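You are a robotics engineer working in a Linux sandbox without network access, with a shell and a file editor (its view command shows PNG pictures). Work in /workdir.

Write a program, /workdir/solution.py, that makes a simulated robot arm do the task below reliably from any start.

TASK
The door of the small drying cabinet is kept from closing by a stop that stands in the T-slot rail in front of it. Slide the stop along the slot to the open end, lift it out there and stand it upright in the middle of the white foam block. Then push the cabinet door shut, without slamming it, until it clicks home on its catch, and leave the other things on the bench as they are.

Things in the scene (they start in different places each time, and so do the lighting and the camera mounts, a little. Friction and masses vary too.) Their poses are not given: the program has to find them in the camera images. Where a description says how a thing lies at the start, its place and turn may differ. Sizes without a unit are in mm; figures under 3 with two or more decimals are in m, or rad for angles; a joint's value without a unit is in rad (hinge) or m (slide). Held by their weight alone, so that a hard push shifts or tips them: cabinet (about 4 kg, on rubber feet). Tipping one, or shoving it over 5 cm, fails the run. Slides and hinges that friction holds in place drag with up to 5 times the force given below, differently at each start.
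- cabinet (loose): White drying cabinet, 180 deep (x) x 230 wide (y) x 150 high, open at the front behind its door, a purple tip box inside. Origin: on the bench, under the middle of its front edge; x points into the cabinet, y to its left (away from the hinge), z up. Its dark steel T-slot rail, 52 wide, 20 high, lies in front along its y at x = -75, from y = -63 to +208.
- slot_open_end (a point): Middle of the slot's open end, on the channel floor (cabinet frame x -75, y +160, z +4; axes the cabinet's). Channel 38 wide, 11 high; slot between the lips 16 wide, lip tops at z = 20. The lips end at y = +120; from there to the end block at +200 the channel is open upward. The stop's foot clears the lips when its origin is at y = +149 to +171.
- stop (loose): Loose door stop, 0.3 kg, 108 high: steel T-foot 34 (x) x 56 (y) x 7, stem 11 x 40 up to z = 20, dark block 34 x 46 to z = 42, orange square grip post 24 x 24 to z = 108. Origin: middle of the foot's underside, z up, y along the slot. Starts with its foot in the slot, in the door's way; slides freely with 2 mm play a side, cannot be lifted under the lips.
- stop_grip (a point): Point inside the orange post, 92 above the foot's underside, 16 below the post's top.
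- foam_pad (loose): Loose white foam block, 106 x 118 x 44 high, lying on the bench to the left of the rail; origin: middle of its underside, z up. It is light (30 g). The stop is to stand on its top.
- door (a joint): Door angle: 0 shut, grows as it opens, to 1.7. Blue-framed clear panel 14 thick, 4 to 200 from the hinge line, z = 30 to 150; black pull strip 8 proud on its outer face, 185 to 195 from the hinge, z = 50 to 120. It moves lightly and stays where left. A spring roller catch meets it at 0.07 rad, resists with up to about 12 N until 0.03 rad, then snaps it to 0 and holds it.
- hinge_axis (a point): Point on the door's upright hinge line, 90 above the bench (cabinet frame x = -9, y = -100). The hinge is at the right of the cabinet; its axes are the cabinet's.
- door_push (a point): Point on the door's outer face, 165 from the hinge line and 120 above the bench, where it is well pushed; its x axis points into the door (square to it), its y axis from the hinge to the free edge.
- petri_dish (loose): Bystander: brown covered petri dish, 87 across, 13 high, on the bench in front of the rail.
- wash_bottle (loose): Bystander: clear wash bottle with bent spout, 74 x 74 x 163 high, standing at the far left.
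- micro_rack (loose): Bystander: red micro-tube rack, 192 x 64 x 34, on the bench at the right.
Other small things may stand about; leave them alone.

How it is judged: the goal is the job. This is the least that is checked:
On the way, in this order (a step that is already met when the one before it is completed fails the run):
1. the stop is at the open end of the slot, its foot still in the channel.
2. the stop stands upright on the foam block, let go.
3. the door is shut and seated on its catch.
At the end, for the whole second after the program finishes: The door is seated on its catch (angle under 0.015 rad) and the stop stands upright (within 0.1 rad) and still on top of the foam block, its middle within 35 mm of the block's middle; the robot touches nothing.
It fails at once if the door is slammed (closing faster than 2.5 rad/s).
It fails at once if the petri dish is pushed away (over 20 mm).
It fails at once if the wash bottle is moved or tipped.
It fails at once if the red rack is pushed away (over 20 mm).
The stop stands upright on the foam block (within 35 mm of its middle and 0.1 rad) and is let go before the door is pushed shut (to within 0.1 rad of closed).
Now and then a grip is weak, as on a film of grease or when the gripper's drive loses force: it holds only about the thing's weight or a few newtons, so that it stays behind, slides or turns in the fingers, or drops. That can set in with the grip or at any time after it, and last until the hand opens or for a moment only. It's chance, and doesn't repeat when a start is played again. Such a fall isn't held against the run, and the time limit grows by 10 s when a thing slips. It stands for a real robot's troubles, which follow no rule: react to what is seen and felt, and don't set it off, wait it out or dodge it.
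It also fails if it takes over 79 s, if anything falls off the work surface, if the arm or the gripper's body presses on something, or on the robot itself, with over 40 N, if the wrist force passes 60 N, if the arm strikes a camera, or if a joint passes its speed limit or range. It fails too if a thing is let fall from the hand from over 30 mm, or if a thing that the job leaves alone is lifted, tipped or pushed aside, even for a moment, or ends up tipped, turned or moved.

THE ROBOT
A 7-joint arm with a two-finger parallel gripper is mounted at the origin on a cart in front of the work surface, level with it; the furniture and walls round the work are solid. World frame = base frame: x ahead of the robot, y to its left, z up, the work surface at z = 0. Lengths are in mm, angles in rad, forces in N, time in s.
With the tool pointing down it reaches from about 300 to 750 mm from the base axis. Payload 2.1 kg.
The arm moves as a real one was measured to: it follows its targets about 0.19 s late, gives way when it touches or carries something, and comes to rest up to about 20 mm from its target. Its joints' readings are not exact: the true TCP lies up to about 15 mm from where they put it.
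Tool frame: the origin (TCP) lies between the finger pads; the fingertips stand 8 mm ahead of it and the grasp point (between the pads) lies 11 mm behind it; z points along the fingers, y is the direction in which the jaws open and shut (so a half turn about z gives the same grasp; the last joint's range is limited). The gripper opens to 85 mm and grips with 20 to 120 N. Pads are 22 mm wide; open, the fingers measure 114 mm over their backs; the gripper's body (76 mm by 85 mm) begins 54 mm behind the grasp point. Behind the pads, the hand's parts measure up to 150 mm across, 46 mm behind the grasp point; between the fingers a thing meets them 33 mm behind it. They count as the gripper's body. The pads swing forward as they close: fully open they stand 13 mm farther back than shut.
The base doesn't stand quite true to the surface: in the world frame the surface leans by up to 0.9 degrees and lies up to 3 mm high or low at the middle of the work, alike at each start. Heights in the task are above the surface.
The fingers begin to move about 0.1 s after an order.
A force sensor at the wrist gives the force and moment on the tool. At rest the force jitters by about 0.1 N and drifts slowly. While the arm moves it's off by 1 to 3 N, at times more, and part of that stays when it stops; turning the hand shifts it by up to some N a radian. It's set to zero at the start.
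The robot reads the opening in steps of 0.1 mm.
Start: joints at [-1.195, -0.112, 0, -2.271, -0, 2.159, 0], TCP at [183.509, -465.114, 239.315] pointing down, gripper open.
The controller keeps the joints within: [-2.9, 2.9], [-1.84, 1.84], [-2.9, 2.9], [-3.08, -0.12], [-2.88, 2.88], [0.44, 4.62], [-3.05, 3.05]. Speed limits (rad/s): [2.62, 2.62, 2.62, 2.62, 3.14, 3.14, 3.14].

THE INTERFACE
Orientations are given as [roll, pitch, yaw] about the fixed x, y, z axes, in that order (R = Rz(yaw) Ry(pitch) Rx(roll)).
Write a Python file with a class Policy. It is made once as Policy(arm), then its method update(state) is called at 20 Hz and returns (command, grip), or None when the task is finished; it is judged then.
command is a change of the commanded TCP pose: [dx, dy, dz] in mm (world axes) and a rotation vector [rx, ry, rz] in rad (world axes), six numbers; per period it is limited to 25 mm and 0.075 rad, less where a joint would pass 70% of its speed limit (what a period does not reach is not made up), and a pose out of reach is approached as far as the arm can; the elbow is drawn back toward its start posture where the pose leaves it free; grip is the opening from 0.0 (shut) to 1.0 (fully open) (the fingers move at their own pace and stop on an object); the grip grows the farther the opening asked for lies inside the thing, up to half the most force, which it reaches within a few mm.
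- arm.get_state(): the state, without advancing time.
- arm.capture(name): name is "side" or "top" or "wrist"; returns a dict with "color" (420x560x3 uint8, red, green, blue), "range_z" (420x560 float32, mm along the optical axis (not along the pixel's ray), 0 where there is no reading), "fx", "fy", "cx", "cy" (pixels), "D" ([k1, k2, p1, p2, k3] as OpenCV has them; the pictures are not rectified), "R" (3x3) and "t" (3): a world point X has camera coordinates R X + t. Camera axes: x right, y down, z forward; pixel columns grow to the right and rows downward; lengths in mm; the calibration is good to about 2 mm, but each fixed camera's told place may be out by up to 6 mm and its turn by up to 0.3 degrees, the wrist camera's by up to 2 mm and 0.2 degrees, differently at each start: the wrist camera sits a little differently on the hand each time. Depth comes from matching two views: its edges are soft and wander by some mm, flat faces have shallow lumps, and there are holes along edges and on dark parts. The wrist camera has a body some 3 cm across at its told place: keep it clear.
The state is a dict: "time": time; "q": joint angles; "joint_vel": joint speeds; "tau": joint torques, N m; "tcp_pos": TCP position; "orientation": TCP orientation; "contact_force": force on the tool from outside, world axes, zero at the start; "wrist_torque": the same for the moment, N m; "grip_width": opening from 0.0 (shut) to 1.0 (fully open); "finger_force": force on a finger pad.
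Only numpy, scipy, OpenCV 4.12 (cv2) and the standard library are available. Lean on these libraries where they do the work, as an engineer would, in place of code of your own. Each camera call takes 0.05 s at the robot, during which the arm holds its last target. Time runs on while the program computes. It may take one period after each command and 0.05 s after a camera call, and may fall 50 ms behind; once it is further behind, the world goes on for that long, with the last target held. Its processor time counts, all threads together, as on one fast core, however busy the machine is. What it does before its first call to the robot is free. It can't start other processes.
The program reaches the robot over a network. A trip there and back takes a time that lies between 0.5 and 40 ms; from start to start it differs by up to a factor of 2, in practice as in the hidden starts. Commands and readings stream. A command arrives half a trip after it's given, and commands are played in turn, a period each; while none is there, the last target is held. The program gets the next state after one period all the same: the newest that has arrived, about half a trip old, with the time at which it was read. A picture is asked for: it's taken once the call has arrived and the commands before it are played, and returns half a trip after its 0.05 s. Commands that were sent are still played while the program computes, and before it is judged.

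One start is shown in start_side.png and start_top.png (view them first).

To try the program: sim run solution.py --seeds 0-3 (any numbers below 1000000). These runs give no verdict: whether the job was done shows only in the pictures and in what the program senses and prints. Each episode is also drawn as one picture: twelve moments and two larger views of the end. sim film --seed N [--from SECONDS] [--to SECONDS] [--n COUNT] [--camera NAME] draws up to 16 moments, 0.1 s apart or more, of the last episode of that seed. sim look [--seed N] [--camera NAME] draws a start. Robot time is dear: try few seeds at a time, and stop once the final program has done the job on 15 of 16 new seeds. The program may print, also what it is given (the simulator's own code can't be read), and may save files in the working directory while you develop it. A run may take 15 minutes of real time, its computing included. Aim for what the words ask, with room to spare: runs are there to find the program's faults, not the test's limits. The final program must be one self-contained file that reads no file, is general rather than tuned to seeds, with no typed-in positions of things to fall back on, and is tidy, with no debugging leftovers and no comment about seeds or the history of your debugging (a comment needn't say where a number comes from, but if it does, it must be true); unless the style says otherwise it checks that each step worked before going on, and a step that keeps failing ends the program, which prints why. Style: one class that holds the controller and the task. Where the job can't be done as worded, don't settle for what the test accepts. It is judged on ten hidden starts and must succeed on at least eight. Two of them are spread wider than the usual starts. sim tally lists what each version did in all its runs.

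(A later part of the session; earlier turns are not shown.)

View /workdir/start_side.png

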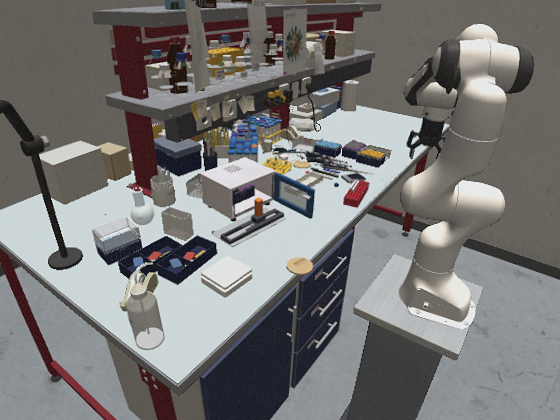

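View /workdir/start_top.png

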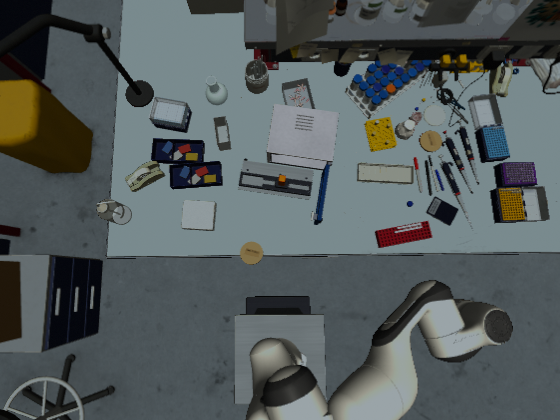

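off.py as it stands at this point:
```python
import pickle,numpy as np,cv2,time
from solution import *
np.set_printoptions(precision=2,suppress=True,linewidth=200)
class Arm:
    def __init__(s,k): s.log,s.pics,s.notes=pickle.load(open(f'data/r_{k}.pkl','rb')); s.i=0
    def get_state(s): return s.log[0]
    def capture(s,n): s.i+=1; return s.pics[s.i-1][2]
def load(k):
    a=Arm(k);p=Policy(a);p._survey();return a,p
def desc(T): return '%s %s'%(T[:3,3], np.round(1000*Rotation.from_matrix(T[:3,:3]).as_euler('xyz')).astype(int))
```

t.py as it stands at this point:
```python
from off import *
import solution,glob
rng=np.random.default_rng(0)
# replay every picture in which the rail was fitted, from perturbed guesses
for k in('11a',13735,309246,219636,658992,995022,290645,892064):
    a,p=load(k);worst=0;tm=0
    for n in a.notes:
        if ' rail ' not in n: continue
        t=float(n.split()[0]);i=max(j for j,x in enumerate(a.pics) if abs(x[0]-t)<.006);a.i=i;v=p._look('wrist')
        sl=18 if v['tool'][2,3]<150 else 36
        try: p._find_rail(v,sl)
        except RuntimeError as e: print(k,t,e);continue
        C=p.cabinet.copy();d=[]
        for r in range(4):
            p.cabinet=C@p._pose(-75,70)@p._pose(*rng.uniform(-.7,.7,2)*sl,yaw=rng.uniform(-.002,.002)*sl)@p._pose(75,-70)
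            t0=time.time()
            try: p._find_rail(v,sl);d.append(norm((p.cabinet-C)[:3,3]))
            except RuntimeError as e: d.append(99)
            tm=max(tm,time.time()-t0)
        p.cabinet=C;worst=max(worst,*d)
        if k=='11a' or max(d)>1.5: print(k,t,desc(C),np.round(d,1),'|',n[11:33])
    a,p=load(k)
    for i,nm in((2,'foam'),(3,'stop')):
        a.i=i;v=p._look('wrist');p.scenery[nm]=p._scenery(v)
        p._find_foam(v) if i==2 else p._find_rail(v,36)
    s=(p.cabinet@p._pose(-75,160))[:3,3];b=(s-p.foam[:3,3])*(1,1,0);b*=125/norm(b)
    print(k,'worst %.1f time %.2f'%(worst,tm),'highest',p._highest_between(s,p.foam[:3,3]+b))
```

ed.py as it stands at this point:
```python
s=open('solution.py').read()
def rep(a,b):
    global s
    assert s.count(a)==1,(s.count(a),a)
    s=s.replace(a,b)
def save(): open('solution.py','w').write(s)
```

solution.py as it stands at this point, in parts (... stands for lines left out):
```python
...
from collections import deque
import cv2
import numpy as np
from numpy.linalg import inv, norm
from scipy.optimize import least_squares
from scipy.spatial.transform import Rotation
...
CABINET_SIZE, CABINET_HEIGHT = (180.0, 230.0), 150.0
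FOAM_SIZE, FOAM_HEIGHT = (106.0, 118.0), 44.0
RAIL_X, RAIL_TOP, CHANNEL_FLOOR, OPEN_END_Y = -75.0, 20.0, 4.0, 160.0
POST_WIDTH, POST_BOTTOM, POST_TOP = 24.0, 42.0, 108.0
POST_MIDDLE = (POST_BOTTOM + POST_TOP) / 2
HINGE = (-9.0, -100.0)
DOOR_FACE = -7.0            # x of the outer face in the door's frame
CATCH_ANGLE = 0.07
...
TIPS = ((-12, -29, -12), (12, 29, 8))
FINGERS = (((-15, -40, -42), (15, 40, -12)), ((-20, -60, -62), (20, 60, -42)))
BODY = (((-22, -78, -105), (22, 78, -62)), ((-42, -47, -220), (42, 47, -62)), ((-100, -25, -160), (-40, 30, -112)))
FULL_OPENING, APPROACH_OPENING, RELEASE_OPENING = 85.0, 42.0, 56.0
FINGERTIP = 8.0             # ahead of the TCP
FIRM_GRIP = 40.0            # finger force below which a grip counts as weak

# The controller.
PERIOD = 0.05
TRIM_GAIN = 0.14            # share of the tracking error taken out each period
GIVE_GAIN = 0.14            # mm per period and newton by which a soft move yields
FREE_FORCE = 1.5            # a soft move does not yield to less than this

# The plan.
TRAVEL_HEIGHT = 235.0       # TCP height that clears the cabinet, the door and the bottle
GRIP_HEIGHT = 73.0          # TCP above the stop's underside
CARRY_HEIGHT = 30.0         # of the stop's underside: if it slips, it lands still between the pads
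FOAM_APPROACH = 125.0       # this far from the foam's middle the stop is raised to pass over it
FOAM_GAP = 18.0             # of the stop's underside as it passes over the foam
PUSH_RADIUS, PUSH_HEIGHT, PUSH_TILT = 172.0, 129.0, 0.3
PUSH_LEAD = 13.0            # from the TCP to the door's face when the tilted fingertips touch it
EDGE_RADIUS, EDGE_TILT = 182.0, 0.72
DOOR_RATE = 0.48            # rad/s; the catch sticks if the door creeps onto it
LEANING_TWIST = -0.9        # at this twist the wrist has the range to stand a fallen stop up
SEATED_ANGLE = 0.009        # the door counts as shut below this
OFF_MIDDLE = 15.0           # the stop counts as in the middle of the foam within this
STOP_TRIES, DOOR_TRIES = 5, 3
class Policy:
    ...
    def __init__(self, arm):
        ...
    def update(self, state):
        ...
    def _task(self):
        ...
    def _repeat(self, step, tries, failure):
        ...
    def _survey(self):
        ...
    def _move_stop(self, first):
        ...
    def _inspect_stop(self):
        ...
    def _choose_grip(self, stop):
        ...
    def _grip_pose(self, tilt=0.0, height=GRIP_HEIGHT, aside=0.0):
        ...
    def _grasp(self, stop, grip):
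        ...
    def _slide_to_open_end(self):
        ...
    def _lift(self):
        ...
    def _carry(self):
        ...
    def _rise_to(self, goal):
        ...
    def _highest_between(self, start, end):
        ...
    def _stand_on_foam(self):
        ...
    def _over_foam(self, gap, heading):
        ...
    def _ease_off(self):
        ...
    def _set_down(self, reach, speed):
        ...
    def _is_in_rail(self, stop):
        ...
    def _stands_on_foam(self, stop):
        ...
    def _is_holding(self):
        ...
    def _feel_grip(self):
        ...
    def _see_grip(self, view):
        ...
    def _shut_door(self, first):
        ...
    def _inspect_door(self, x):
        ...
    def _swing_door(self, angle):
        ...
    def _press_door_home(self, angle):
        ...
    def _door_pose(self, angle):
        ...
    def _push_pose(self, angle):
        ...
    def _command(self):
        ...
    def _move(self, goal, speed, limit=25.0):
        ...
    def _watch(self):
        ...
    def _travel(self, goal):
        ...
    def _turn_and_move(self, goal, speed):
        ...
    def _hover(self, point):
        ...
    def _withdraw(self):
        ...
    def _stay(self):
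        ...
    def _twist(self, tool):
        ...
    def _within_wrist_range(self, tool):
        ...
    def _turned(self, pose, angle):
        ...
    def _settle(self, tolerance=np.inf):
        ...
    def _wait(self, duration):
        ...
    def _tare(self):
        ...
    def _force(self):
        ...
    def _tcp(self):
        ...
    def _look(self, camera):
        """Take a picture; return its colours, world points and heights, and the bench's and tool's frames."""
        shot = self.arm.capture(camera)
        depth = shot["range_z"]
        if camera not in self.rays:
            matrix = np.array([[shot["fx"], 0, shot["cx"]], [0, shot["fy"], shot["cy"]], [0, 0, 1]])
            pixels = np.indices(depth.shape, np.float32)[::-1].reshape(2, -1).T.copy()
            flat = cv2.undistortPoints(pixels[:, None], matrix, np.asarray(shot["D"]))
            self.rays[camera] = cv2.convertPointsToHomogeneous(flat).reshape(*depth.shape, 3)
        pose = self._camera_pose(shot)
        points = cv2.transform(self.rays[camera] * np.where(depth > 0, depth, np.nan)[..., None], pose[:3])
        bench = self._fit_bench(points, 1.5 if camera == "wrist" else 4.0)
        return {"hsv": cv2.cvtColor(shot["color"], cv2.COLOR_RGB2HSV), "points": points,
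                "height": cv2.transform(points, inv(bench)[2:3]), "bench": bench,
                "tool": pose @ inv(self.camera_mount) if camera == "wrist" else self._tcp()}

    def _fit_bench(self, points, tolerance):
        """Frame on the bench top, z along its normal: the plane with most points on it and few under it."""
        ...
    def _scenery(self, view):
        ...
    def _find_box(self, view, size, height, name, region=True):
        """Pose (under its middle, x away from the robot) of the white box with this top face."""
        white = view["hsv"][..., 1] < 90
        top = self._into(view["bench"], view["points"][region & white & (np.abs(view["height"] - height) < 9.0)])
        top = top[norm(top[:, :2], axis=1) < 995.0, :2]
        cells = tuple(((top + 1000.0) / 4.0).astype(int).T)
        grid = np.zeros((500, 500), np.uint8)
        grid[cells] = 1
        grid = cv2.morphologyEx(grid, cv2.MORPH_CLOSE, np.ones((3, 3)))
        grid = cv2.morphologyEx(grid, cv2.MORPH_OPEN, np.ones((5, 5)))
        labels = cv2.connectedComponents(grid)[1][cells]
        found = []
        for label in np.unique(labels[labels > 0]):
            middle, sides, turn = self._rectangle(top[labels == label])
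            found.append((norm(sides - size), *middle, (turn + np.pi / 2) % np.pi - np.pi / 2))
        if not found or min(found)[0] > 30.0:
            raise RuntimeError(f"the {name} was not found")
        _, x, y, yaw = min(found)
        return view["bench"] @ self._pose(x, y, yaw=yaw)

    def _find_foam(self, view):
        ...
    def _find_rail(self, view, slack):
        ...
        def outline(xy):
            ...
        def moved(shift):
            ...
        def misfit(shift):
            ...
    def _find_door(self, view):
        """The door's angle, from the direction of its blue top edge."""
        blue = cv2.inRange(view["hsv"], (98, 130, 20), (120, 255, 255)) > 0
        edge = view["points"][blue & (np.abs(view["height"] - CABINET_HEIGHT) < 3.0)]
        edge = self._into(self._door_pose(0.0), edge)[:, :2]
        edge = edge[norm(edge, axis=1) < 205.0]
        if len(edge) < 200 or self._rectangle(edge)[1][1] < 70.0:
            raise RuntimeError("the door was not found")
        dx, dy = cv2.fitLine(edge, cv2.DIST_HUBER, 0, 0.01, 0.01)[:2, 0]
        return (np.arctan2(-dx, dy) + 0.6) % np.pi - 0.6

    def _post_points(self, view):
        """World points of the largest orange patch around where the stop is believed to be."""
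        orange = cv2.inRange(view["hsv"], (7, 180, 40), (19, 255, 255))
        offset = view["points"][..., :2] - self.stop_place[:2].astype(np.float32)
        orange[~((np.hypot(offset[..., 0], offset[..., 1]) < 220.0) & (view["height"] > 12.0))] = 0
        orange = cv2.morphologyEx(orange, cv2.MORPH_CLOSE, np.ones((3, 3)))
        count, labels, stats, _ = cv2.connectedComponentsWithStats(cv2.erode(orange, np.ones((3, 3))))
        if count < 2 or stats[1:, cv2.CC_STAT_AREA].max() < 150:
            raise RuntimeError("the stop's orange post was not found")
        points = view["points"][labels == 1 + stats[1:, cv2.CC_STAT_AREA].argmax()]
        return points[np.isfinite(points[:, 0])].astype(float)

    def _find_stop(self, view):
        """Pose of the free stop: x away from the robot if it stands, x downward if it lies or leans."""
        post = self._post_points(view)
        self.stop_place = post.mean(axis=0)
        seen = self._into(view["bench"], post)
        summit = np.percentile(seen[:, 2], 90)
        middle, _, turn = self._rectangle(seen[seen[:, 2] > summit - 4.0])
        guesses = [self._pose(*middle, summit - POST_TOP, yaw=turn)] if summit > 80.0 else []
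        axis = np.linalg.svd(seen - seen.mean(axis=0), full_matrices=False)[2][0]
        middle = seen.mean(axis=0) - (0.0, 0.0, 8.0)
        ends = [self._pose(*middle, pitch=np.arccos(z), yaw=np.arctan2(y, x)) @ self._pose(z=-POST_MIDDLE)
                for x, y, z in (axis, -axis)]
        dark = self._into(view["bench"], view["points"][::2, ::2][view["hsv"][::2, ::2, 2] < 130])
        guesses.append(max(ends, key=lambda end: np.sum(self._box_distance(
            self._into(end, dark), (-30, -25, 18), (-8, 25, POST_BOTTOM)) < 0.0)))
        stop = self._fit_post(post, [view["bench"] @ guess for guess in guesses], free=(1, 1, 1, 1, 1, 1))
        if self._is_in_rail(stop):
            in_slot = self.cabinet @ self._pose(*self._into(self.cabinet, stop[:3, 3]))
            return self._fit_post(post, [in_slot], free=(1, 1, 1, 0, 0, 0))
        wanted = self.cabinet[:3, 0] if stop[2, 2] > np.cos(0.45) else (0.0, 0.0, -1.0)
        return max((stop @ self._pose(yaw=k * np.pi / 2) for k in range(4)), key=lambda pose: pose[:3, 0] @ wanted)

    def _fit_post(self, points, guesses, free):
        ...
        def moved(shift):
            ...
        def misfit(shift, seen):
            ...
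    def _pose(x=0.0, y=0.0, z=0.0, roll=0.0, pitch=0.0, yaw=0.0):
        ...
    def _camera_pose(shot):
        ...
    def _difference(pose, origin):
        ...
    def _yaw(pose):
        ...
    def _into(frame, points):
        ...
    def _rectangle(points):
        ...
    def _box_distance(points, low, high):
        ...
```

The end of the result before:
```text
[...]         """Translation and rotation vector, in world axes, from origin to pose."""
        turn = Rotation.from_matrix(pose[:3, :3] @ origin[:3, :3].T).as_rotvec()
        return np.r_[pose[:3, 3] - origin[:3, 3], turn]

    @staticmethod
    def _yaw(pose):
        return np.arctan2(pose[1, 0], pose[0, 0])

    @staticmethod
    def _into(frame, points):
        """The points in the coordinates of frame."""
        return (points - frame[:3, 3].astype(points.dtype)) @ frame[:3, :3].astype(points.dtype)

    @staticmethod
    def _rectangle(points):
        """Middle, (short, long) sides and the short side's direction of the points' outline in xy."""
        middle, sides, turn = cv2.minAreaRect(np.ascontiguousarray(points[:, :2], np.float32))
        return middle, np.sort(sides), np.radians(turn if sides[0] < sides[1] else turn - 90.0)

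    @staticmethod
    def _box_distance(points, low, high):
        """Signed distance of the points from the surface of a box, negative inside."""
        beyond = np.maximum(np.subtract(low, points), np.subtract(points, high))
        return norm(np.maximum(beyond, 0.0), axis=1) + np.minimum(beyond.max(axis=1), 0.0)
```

```bash
cd /workdir; cat > t.py <<'E'
from off import *
import glob,re,collections
ks=[f[7:-4] for f in glob.glob('data/r_*.pkl') if re.fullmatch(r'\d+',f[7:-4]) and f[7:-4] not in('988000','36918')]
G=[(1,1,1),(.55,.55,.55),(1.35,1.35,1.35),(1.15,1,.8),(.85,1,1.2),(.9,1.12,.9),(1.4,1.3,1.1)]
bad=collections.Counter()
for k in ks:
    a=Arm(k);orig=[c['color'] for t,n,c in a.pics];f=lambda t:max(j for j,x in enumerate(a.pics) if abs(x[0]-t)<.006)
    dn=[float(n.split()[0]) for n in a.notes if ' door ' in n];hn=[float(n.split()[0]) for n in a.notes if ' held ' in n]
    ref=None
    for g in G:
        for (t,n,c),o in zip(a.pics,orig): c['color']=np.clip(o*np.array(g,np.float32),0,255).astype(np.uint8)
        a.i=0;p=Policy(a)
        try:
            p._survey();r=[*p.cabinet[:2,3],*p.foam[:2,3]]
            p._find_foam(p._look('wrist'));r+=[*p.foam[:2,3]]
            v=p._look('wrist');p._find_rail(v,36);s=p._find_stop(v);r+=[*s[:3,3]]
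            a.i=f(hn[0]);v=p._look('wrist');p.held=inv(p._grip_pose());p._see_grip(v);r+=[*p.held[:3,3]]
            for t in(dn[0],dn[-1]):
                a.i=f(t);v=p._look('wrist');p._find_rail(v,36);r.append(p._find_door(v)*400)
            r=np.array(r)
            if ref is None: ref=r
            if abs(r-ref).max()>2: print(k,g,(r-ref).round(1));bad[g]+=1
        except RuntimeError as e: print(k,g,e);bad[g]+=1
print(len(ks),bad)
E
python3 t.py
```

```text
309246 (1.35, 1.35, 1.35) [ 0.   0.   0.   0.   0.   0.   0.   0.4 -1.7  0.1  0.  -2.6  0.   0. ]
309246 (0.85, 1, 1.2) [ 0.   0.  -1.4 -0.6  0.   0.   0.   0.3 -0.9 -0.3  0.  -2.6  0.  -0. ]
309246 (0.9, 1.12, 0.9) [ 0.   0.   0.   0.   0.   0.   0.   0.4 -1.7 -0.   0.  -2.6 -0.1 -0.2]
309246 (1.4, 1.3, 1.1) [ 0.   0.   0.   0.   0.   0.   0.   0.2 -1.4 -0.  -0.  -2.6 -0.2  0.2]
290645 (1.35, 1.35, 1.35) [ 0.   0.   0.   0.   0.   0.   0.  -0.  -0.9 -0.1  0.  -2.3  0.   0. ]
290645 (0.85, 1, 1.2) the foam block was not found
290645 (0.9, 1.12, 0.9) [ 0.   0.   0.   0.   0.   0.   0.   0.  -1.2 -0.2  0.  -2.3  0.  -0. ]
290645 (1.4, 1.3, 1.1) [ 0.   0.   0.   0.   0.   0.   0.  -0.1 -0.9 -0.1 -0.  -2.3  0.  -0. ]
670111 (1.35, 1.35, 1.35) the stop's orange post was not found
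670111 (1.15, 1, 0.8) the door was not found
670111 (0.85, 1, 1.2) the stop's orange post was not found
670111 (0.9, 1.12, 0.9) the stop's orange post was not found
670111 (1.4, 1.3, 1.1) [ 0.   0.   0.   0.   0.   0.  -1.6  1.4 -1.8 -0.1  0.  -1.9  2.2 -3.4]
219636 (1.35, 1.35, 1.35) [ 0.   0.   0.   0.   0.   0.   0.4 -3.7 -2.1  0.2  0.   1.1  0.  -0.1]
219636 (0.85, 1, 1.2) the foam block was not found
219636 (0.9, 1.12, 0.9) [ 0.4  0.   0.   0.   0.   0.   0.4 -3.7 -1.7  0.2 -0.   1.   0.1 -0.2]
1618 (1.35, 1.35, 1.35) [ 0.   0.   0.   0.   0.   0.  -0.1 -0.2 -1.6 -0.3 -0.  -2.9  0.   0. ]
1618 (0.85, 1, 1.2) [ 0.   0.   0.   0.   0.   0.  -0.  -0.1 -1.3 -0.4 -0.  -2.9  0.  -0.1]
1618 (0.9, 1.12, 0.9) [ 0.   0.   0.   0.   0.   0.  -0.1 -0.2 -1.5 -0.3 -0.  -2.9  0.   0. ]
1618 (1.4, 1.3, 1.1) [ 0.   0.   0.   0.   0.   0.  -0.1 -0.2 -1.3 -0.2 -0.  -2.9  0.   0.1]
892064 (0.55, 0.55, 0.55) [ 0.   0.   0.   0.   0.   0.  -0.1  3.1 -0.1 -0.   0.   0.  -0.   0.1]
892064 (1.35, 1.35, 1.35) the stop's orange post was not found
892064 (1.15, 1, 0.8) [ 0.   0.   0.   0.   0.1  0.1 -1.1  3.1 -0.2 -0.2 -0.  -0.1 -0.6  0.9]
892064 (0.9, 1.12, 0.9) the stop's orange post was not found
892064 (1.4, 1.3, 1.1) [ 0.   0.   0.   0.   0.   0.  -1.1  3.  -1.3 -0.1 -0.   0.9 -0.5  0.5]
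541496 (1.15, 1, 0.8) [ 0.   0.   0.1  2.4 -1.3 -0.6 -0.1  0.5 -0.   0.2 -0.   0.  -0.1 -2.7]
541496 (0.85, 1, 1.2) [ 0.   0.   0.   0.   0.   0.   0.3  3.3 -0.1  0.1  0.   0.  -1.7  1.2]
541496 (0.9, 1.12, 0.9) [ 0.   0.   0.   0.   0.   0.  -0.5  2.4 -0.2 -0.1 -0.   0.   0.3  0.5]
705272 (1.35, 1.35, 1.35) the stop's orange post was not found
705272 (1.15, 1, 0.8) [-0.1  0.6  0.   0.   0.1  0.1 -1.2  2.9 -0.2  0.1 -0.  -0.1 -1.1  4.3]
705272 (0.85, 1, 1.2) [ 0.   0.  -0.4 -0.4  0.   0.  -3.8  4.6 -0.2 -0.  -0.   0.4  0.3 -0.5]
705272 (0.9, 1.12, 0.9) the stop's orange post was not found
705272 (1.4, 1.3, 1.1) [ 0.   0.   0.   0.   0.   0.  -0.3  3.8 -0.8  0.  -0.   0.9 -0.3  4.8]
206766 (0.85, 1, 1.2) the cabinet was not found
206766 (0.9, 1.12, 0.9) [ 0.   0.   0.   0.   0.   0.  -0.1 -3.6 -0.4 -0.   0.  -0.  -0.1 -0. ]
192701 (0.85, 1, 1.2) the foam block was not found
995022 (1.15, 1, 0.8) the foam block was not found
995022 (0.85, 1, 1.2) [ 0.   0.   0.   0.   0.   0.  -0.2  2.7 -0.1  0.2  0.  -0.   0.1 -0.1]
227622 (1.15, 1, 0.8) the cabinet was not found
658992 (1.35, 1.35, 1.35) the stop's orange post was not found
658992 (1.15, 1, 0.8) the door was not found
658992 (0.85, 1, 1.2) the stop's orange post was not found
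658992 (0.9, 1.12, 0.9) the stop's orange post was not found
658992 (1.4, 1.3, 1.1) the stop's orange post was not found
659571 (1.15, 1, 0.8) the door was not found
659571 (0.85, 1, 1.2) [ 0.   0.   0.   0.   0.   0.   2.1  0.5  0.2  0.1 -0.   0.1 -1.5  0.9]
659571 (1.4, 1.3, 1.1) [ 0.   0.   0.   0.   0.   0.   0.  -0.3 -0.1  0.  -0.   0.   0.7 13.6]
716782 (1.15, 1, 0.8) the cabinet was not found
716782 (1.4, 1.3, 1.1) [ 0.   0.   0.   0.   0.   0.  -0.   0.1 -0.   0.2  0.  -0.  -0.3 -5.1]
825894 (1.15, 1, 0.8) the cabinet was not found
20 Counter({(0.85, 1, 1.2): 12, (0.9, 1.12, 0.9): 10, (1.15, 1, 0.8): 10, (1.4, 1.3, 1.1): 9, (1.35, 1.35, 1.35): 8, (0.55, 0.55, 0.55): 1})
```

```bash
cd /workdir; python3 - <<'E'
from ed import *
rep('''        bench = self._fit_bench(points, 1.5 if camera == "wrist" else 4.0)
        return {"hsv": cv2.cvtColor(shot["color"], cv2.COLOR_RGB2HSV), "points": points,
                "height": cv2.transform(points, inv(bench)[2:3]), "bench": bench,
                "tool": pose @ inv(self.camera_mount) if camera == "wrist" else self._tcp()}
''','''        bench = self._fit_bench(points, 1.5 if camera == "wrist" else 4.0)
        height = cv2.transform(points, inv(bench)[2:3])
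        bench_colour = np.median(shot["color"][::7, ::7][np.abs(height[::7, ::7]) < 2.0], axis=0)
        balanced = cv2.transform(shot["color"], np.diag(BENCH_GREY / np.maximum(bench_colour, 1.0)))
        return {"hsv": cv2.cvtColor(balanced, cv2.COLOR_RGB2HSV), "points": points, "height": height, "bench": bench,
                "tool": pose @ inv(self.camera_mount) if camera == "wrist" else self._tcp()}
''')
rep('''# The controller.''','''# Colours as HSV ranges, in pictures balanced so that the bench top is this neutral grey.
BENCH_GREY = 170.0
WHITE = ((0, 0, 60), (180, 90, 255))
DARK = ((0, 0, 0), (180, 255, 110))
BLUE = ((95, 110, 15), (125, 255, 255))
ORANGE = ((6, 175, 30), (19, 255, 255))
ORANGE_TO_YELLOW = ((6, 175, 30), (30, 255, 255))   # overexposed orange turns yellow

# The controller.''')
rep('''white = view["hsv"][..., 1] < 90''','''white = cv2.inRange(view["hsv"], *WHITE) > 0''')
rep('''(98, 130, 20), (120, 255, 255))''','''*BLUE)''')
rep('''view["points"][::2, ::2][view["hsv"][::2, ::2, 2] < 130])''','''view["points"][cv2.inRange(view["hsv"], *DARK) > 0][::4])''')
rep('''        """World points of the largest orange patch around where the stop is believed to be."""
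        orange = cv2.inRange(view["hsv"], (7, 180, 40), (19, 255, 255))
''','''        """World points of the patch, around where the stop is believed to be, with most orange or high pixels."""
        orange = cv2.inRange(view["hsv"], *ORANGE_TO_YELLOW)
''')
rep('''        count, labels, stats, _ = cv2.connectedComponentsWithStats(cv2.erode(orange, np.ones((3, 3))))
        if count < 2 or stats[1:, cv2.CC_STAT_AREA].max() < 150:
            raise RuntimeError("the stop's orange post was not found")
        points = view["points"][labels == 1 + stats[1:, cv2.CC_STAT_AREA].argmax()]
''','''        labels = cv2.connectedComponents(cv2.erode(orange, np.ones((3, 3))))[1]
        telling = (cv2.inRange(view["hsv"], *ORANGE) > 0) | (view["height"] > 80.0)
        votes = np.bincount(labels[telling & (labels > 0)], minlength=1)
        if votes.max() < 150:
            raise RuntimeError("the stop's orange post was not found")
        points = view["points"][labels == votes.argmax()]
''')
save()
E
python3 t.py; cat > t2.py <<'E'
from off import *
# lying stop in the recorded drop
a,p=load(290645);f=lambda t:max(j for j,x in enumerate(a.pics) if abs(x[0]-t)<.006);orig=a.pics[f(21.29)][2]['color']
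for g in[(1,1,1),(.55,.55,.55),(1.2,1.2,1.2),(1.35,1.35,1.35),(1.15,1,.8),(.85,1,1.2),(.9,1.12,.9)]:
    a.pics[f(21.29)][2]['color']=np.clip(orig*np.array(g),0,255).astype(np.uint8)
    a.i=f(21.29);v=p._look('wrist');p.stop_place=v['tool'][:3,3]
    try: print(g,np.percentile(v['hsv'][(v['hsv'][...,1]>175)&(v['hsv'][...,0]<31)&(abs(v['height']-29)<3)&(norm(v['points'][...,:2]-p.stop_place[:2],axis=2)<80)][:,0],[10,50,90]),desc(p._find_stop(v)))
    except RuntimeError as e: print(g,e)
E
python3 t2.py
```

```text
309246 (1.35, 1.35, 1.35) [ 0.   0.   0.   0.   0.   0.  -0.1 -2.1  0.2 -0.1 -0.  -0.   0.   0. ]
670111 (1.35, 1.35, 1.35) [ 0.   0.   0.   0.   0.   0.  -0.3 -3.2  0.2 -0.1 -0.  -0.   0.3  0.2]
670111 (1.4, 1.3, 1.1) [ 0.   0.   0.   0.   0.   0.  -1.6 -3.3  0.1 -0.2  0.   0.   0.2 -0.8]
892064 (0.55, 0.55, 0.55) [ 0.   0.   0.   0.   0.   0.   0.   3.  -0.1  0.   0.   0.   0.  -0. ]
892064 (1.15, 1, 0.8) [ 0.   0.   0.   0.   0.   0.  -0.   3.2 -0.1 -0.   0.  -0.   0.   0.1]
892064 (0.85, 1, 1.2) [ 0.   0.   0.   0.   0.   0.   0.   3.  -0.1  0.2  0.  -0.   0.   0.2]
892064 (0.9, 1.12, 0.9) [ 0.   0.   0.   0.   0.   0.  -0.   3.2 -0.1  0.1  0.  -0.   0.   0.1]
892064 (1.4, 1.3, 1.1) [ 0.   0.   0.   0.   0.   0.   0.   3.  -0.1 -0.1  0.   0.  -0.  -0.4]
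541496 (0.55, 0.55, 0.55) [ 0.   0.   0.   0.   0.   0.  -0.5  2.8 -0.1  0.1  0.   0.1 -0.  -0. ]
658992 (1.35, 1.35, 1.35) [ 0.   0.   0.   0.   0.   0.  -4.5 -3.2 -1.   0.2  0.  -0.  -0.3  0.3]
20 Counter({(1.35, 1.35, 1.35): 3, (1.4, 1.3, 1.1): 2, (0.55, 0.55, 0.55): 2, (1.15, 1, 0.8): 1, (0.85, 1, 1.2): 1, (0.9, 1.12, 0.9): 1})
(1, 1, 1) [15. 18. 18.] [553.01 108.32  20.63] [ 2491  1521 -1064]
(0.55, 0.55, 0.55) [15. 18. 18.] [553.01 108.32  20.63] [ 2491  1521 -1064]
(1.2, 1.2, 1.2) [15. 18. 19.] [553.01 108.32  20.63] [ 2491  1521 -1064]
(1.35, 1.35, 1.35) [17. 20. 21.] [553.11 108.94  20.62] [2642 1526 -900]
(1.15, 1, 0.8) [15. 17. 18.] [553.01 108.32  20.63] [ 2491  1521 -1064]
(0.85, 1, 1.2) [15. 18. 18.] [553.01 108.32  20.63] [ 2491  1521 -1064]
(0.9, 1.12, 0.9) [15. 17. 18.] [553.01 108.32  20.63] [ 2491  1521 -1064]
```

```bash
cd /workdir; cat > t3.py <<'E'
from off import *
for k in(193264,705272,1618,825894,13735):
    a,p=load(k);out=[]
    for i in(2,3):
        a.i=i;v=p._look('wrist');h=v['hsv'];m=(h[...,1]>175)&(h[...,0]<40)&(h[...,2]>30)&(v['height']<70)&(v['height']>12)&(p._into(p.cabinet,v['points'])[...,1]>215)
        out.append(np.bincount(h[m][:,0],minlength=32)[:32])
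    print(k,sum(out))
E
python3 t3.py; sed -i 's/^ORANGE = ((6, 175, 30), (19, 255, 255))/ORANGE = ((7, 175, 30), (21, 255, 255))/; s/^ORANGE_TO_YELLOW = ((6,/ORANGE_TO_YELLOW = ((7,/' solution.py; sed -n 295,470p solution.py
```

```text
193264 [ 16 114 573 344  34  10   4   0   0   2   0   1   0   0   2   1   1   0   1   5  17 816 944  42   2   1   0   0   0   0   0   0]
705272 [  0   7 178 876 215   7   1   0   0   0   0   0   0   0   1   0   0   0   2   4  11 339 780   4   0   0   0   0   0   0   0   0]
1618 [  3  13 243 303  27   3   4   1   1   0   1   0   0   2   0   0   1   0   0   0   1  34 113   9   1   0   0   0   0   0   0   0]
825894 [  7  65 301 403  74   5   5   1   0   1   0   0   0   0   0   1   1   0   0   2   1  71 866 116   0   0   0   0   0   0   0   0]
13735 [  2  30 216 110  10   2   3   0   0   0   0   1   0   0   0   1   0   0   0   0   0  13  86   4   1   0   0   0   0   0   0   0]
        yield from self._hover(self.foam[:3, 3])
        view = self._look("wrist")
        self._find_foam(view)
        return self._find_stop(view)

    def _over_foam(self, gap, heading):
        """Tool pose that holds the stop upright this far above the middle of the foam."""
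        stop = self.foam @ self._pose(z=FOAM_HEIGHT + gap, yaw=heading - self._yaw(self.foam))
        return stop @ inv(self.held)

    def _ease_off(self):
        """Stop pressing on anything with the held stop, so that the hand does not jump when it opens."""
        self._stay()
        self.soft = False
        for _ in range(40):
            force = self._force()
            if norm(force) < 5.5:
                break
            self.ref = self._pose(*(1.2 * force / norm(force))) @ self.ref
            yield

    def _set_down(self, reach, speed):
        """Lower the held stop until something carries it; return whether something does."""
        yield from self._wait(0.25)
        self._tare()
        self.soft = False
        for _ in range(round(reach / speed / PERIOD)):
            if self._force()[2] > 3.5 or not self._is_holding():
                break
            self.ref = self._pose(z=-speed * PERIOD) @ self.ref
            yield
        return self._force()[2] > 3.5

    def _is_in_rail(self, stop):
        x, y, z = self._into(self.cabinet, stop[:3, 3])
        return stop[2, 2] > 0.97 and abs(x - RAIL_X) < 7.0 and -63.0 < y < 200.0 and z < RAIL_TOP - 5.0

    def _stands_on_foam(self, stop):
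        on_foam = inv(self.foam) @ stop
        return (on_foam[2, 2] > np.cos(0.09) and norm(on_foam[:2, 3]) < OFF_MIDDLE
                and abs(on_foam[2, 3] - FOAM_HEIGHT) < 6.0)

    def _is_holding(self):
        return self.held is not None and self.state["grip_width"] * FULL_OPENING > POST_WIDTH - 7.0

    def _feel_grip(self):
        """Keep track of where the held stop is; raise if the fingers have closed on nothing."""
        self.stop_place = (self._tcp() @ self.held @ self._pose(z=POST_MIDDLE))[:3, 3]
        if not self._is_holding():
            raise RuntimeError("the stop is not between the fingers")

    def _see_grip(self, view):
        """Measure the stop's pose in the hand; return how far its foot has shifted since last seen."""
        expected = view["tool"] @ self.held
        swung = [view["tool"] @ self._pose(pitch=pitch) @ self.held for pitch in (0.5, -0.5, 1.0, -1.0)]
        held = inv(view["tool"]) @ self._fit_post(self._post_points(view), [expected] + swung,
                                                  free=(1, 0, 1, 0, 1, 0))
        shift = norm(held[:3, 3] - self.held[:3, 3])
        self.held = held
        if inv(held)[2, 3] > POST_TOP - 4.0:
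            raise RuntimeError("the stop has nearly slipped out of the fingers")
        return shift

    # ---------------------------------------------------------------- the door

    def _shut_door(self, first):
        """Shut the door from whatever angle it stands at, and see that it is seated."""
        angle = yield from self._inspect_door(x=-80.0 if first else -25.0)
        if angle > 2 * CATCH_ANGLE:
            yield from self._swing_door(angle)
        elif angle > SEATED_ANGLE:
            yield from self._press_door_home(angle)
        yield from self._withdraw()
        angle = yield from self._inspect_door(x=-15.0)
        if angle > SEATED_ANGLE:
            raise RuntimeError(f"the door is still open by {angle:.3f} rad")
        print(f"The door is on its catch, at {angle:.3f} rad.")

    def _inspect_door(self, x):
        """Return the door's angle as seen from above this x of the cabinet's frame."""
        self.opening = 0.0
        yield from self._hover((self.cabinet @ self._pose(x, 0.0))[:3, 3])
        view = self._look("wrist")
        self._find_rail(view, slack=36)
        return self._find_door(view)

    def _swing_door(self, angle):
        """Push the door round with the closed fingertips at one even pace, right over its catch."""
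        angle += 0.16
        yield from self._travel(self._push_pose(angle))
        self._tare()
        yield from self._move(self._push_pose(angle), 120.0, limit=12.0)
        yield from self._settle()
        self._tare()
        rate = 0.0
        while angle > -0.08:
            rate = min(rate + 0.04, DOOR_RATE)
            angle -= rate * PERIOD
            self.ref = self._push_pose(angle)
            yield
            if norm(self._force()) > 15.0:
                break
        self.soft = True
        yield from self._wait(0.3)
        yield from self._move(self._push_pose(max(angle, 0.0) + 0.2), 120.0, limit=np.inf)

    def _press_door_home(self, angle):
        """Press a stuck door over its catch by its top edge: bearing down keeps the cabinet in place."""
        edge = (self._door_pose(angle) @ self._pose(DOOR_FACE, EDGE_RADIUS, CABINET_HEIGHT, pitch=-EDGE_TILT)
                @ self._pose(roll=np.pi) @ self._pose(z=-FINGERTIP))
        ready = edge @ self._pose(z=-16.0)
        yield from self._travel(ready)
        yield from self._move(ready, 100.0, limit=12.0)
        yield from self._settle(2.5)
        self._tare()
        self.soft = True
        home = np.inf
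        for _ in range(100):
            x, pressure = self._into(self.cabinet, self.state["tcp_pos"])[0], norm(self._force())
            if pressure > 5.0:
                home = min(home, x + angle * EDGE_RADIUS - 3.5)
            if pressure > 33.0 or (pressure > 8.0 and x > home):
                break
            self.ref = self.ref @ self._pose(z=0.9)
            yield
        yield from self._move(ready, 120.0, limit=np.inf)

    def _door_pose(self, angle):
        return self.cabinet @ self._pose(*HINGE, yaw=angle)

    def _push_pose(self, angle):
        """Tool pose with the fingertips on the outer face of the door when it stands at this angle."""
        touch = self._pose(DOOR_FACE - PUSH_LEAD, PUSH_RADIUS, PUSH_HEIGHT, pitch=-PUSH_TILT)
        return self._within_wrist_range(self._door_pose(angle) @ touch @ self._pose(roll=np.pi))

    # ---------------------------------------------------------------- motion

    def _command(self):
        """Step of the reference, plus integral trim against sag and stiction, plus give if soft."""
        step = self._difference(self.ref, self.trail[-1])
        due = list(self.trail)[:6]      # the references that the lagging arm should be at by now
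        tcp = self._tcp()
        error = np.mean([self._difference(pose, tcp) for pose in due], axis=0)
        speed = norm(self._difference(self.ref, due[0]) * (1, 1, 1, 150, 150, 150)) / (8 * PERIOD)
        trim = TRIM_GAIN * error / (1.0 + (speed / 120.0) ** 2)
        if self.soft:
            force = self._force()
            trim[:3] += GIVE_GAIN * force * (1.0 - FREE_FORCE / max(norm(force), FREE_FORCE))
        self.trail.append(self.ref)
        return step + trim

    def _move(self, goal, speed, limit=25.0):
        """Move the reference smoothly to goal; raise if the tool meets more than the force limit."""
        self.force_limit = limit
        start = self.ref
        way = self._difference(goal, start)
        if np.allclose(way, 0.0):
            return
        duration = max(norm(way[:3]) / speed + 0.25, norm(way[3:]) / 0.9)
        for u in np.linspace(0.0, 1.0, int(duration / PERIOD) + 2)[1:]:
            part = way * u * u * (3.0 - 2.0 * u)
            self.ref = self._pose(*(start[:3, 3] + part[:3]))
            self.ref[:3, :3] = Rotation.from_rotvec(part[3:]).as_matrix() @ start[:3, :3]
            yield from self._watch()

    def _watch(self):
        """Let one period pass; raise if the stop is lost or the last move's force limit is passed."""
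        yield
        if self.held is not None:
            self._feel_grip()
        if norm(self._force()) > self.force_limit:
            raise RuntimeError(f"the hand met a force of {norm(self._force()):.0f} N")

    def _travel(self, goal):
        """Move to travel height above goal."""
        yield from self._turn_and_move(self._pose(z=TRAVEL_HEIGHT - goal[2, 3]) @ goal, 330.0)
```

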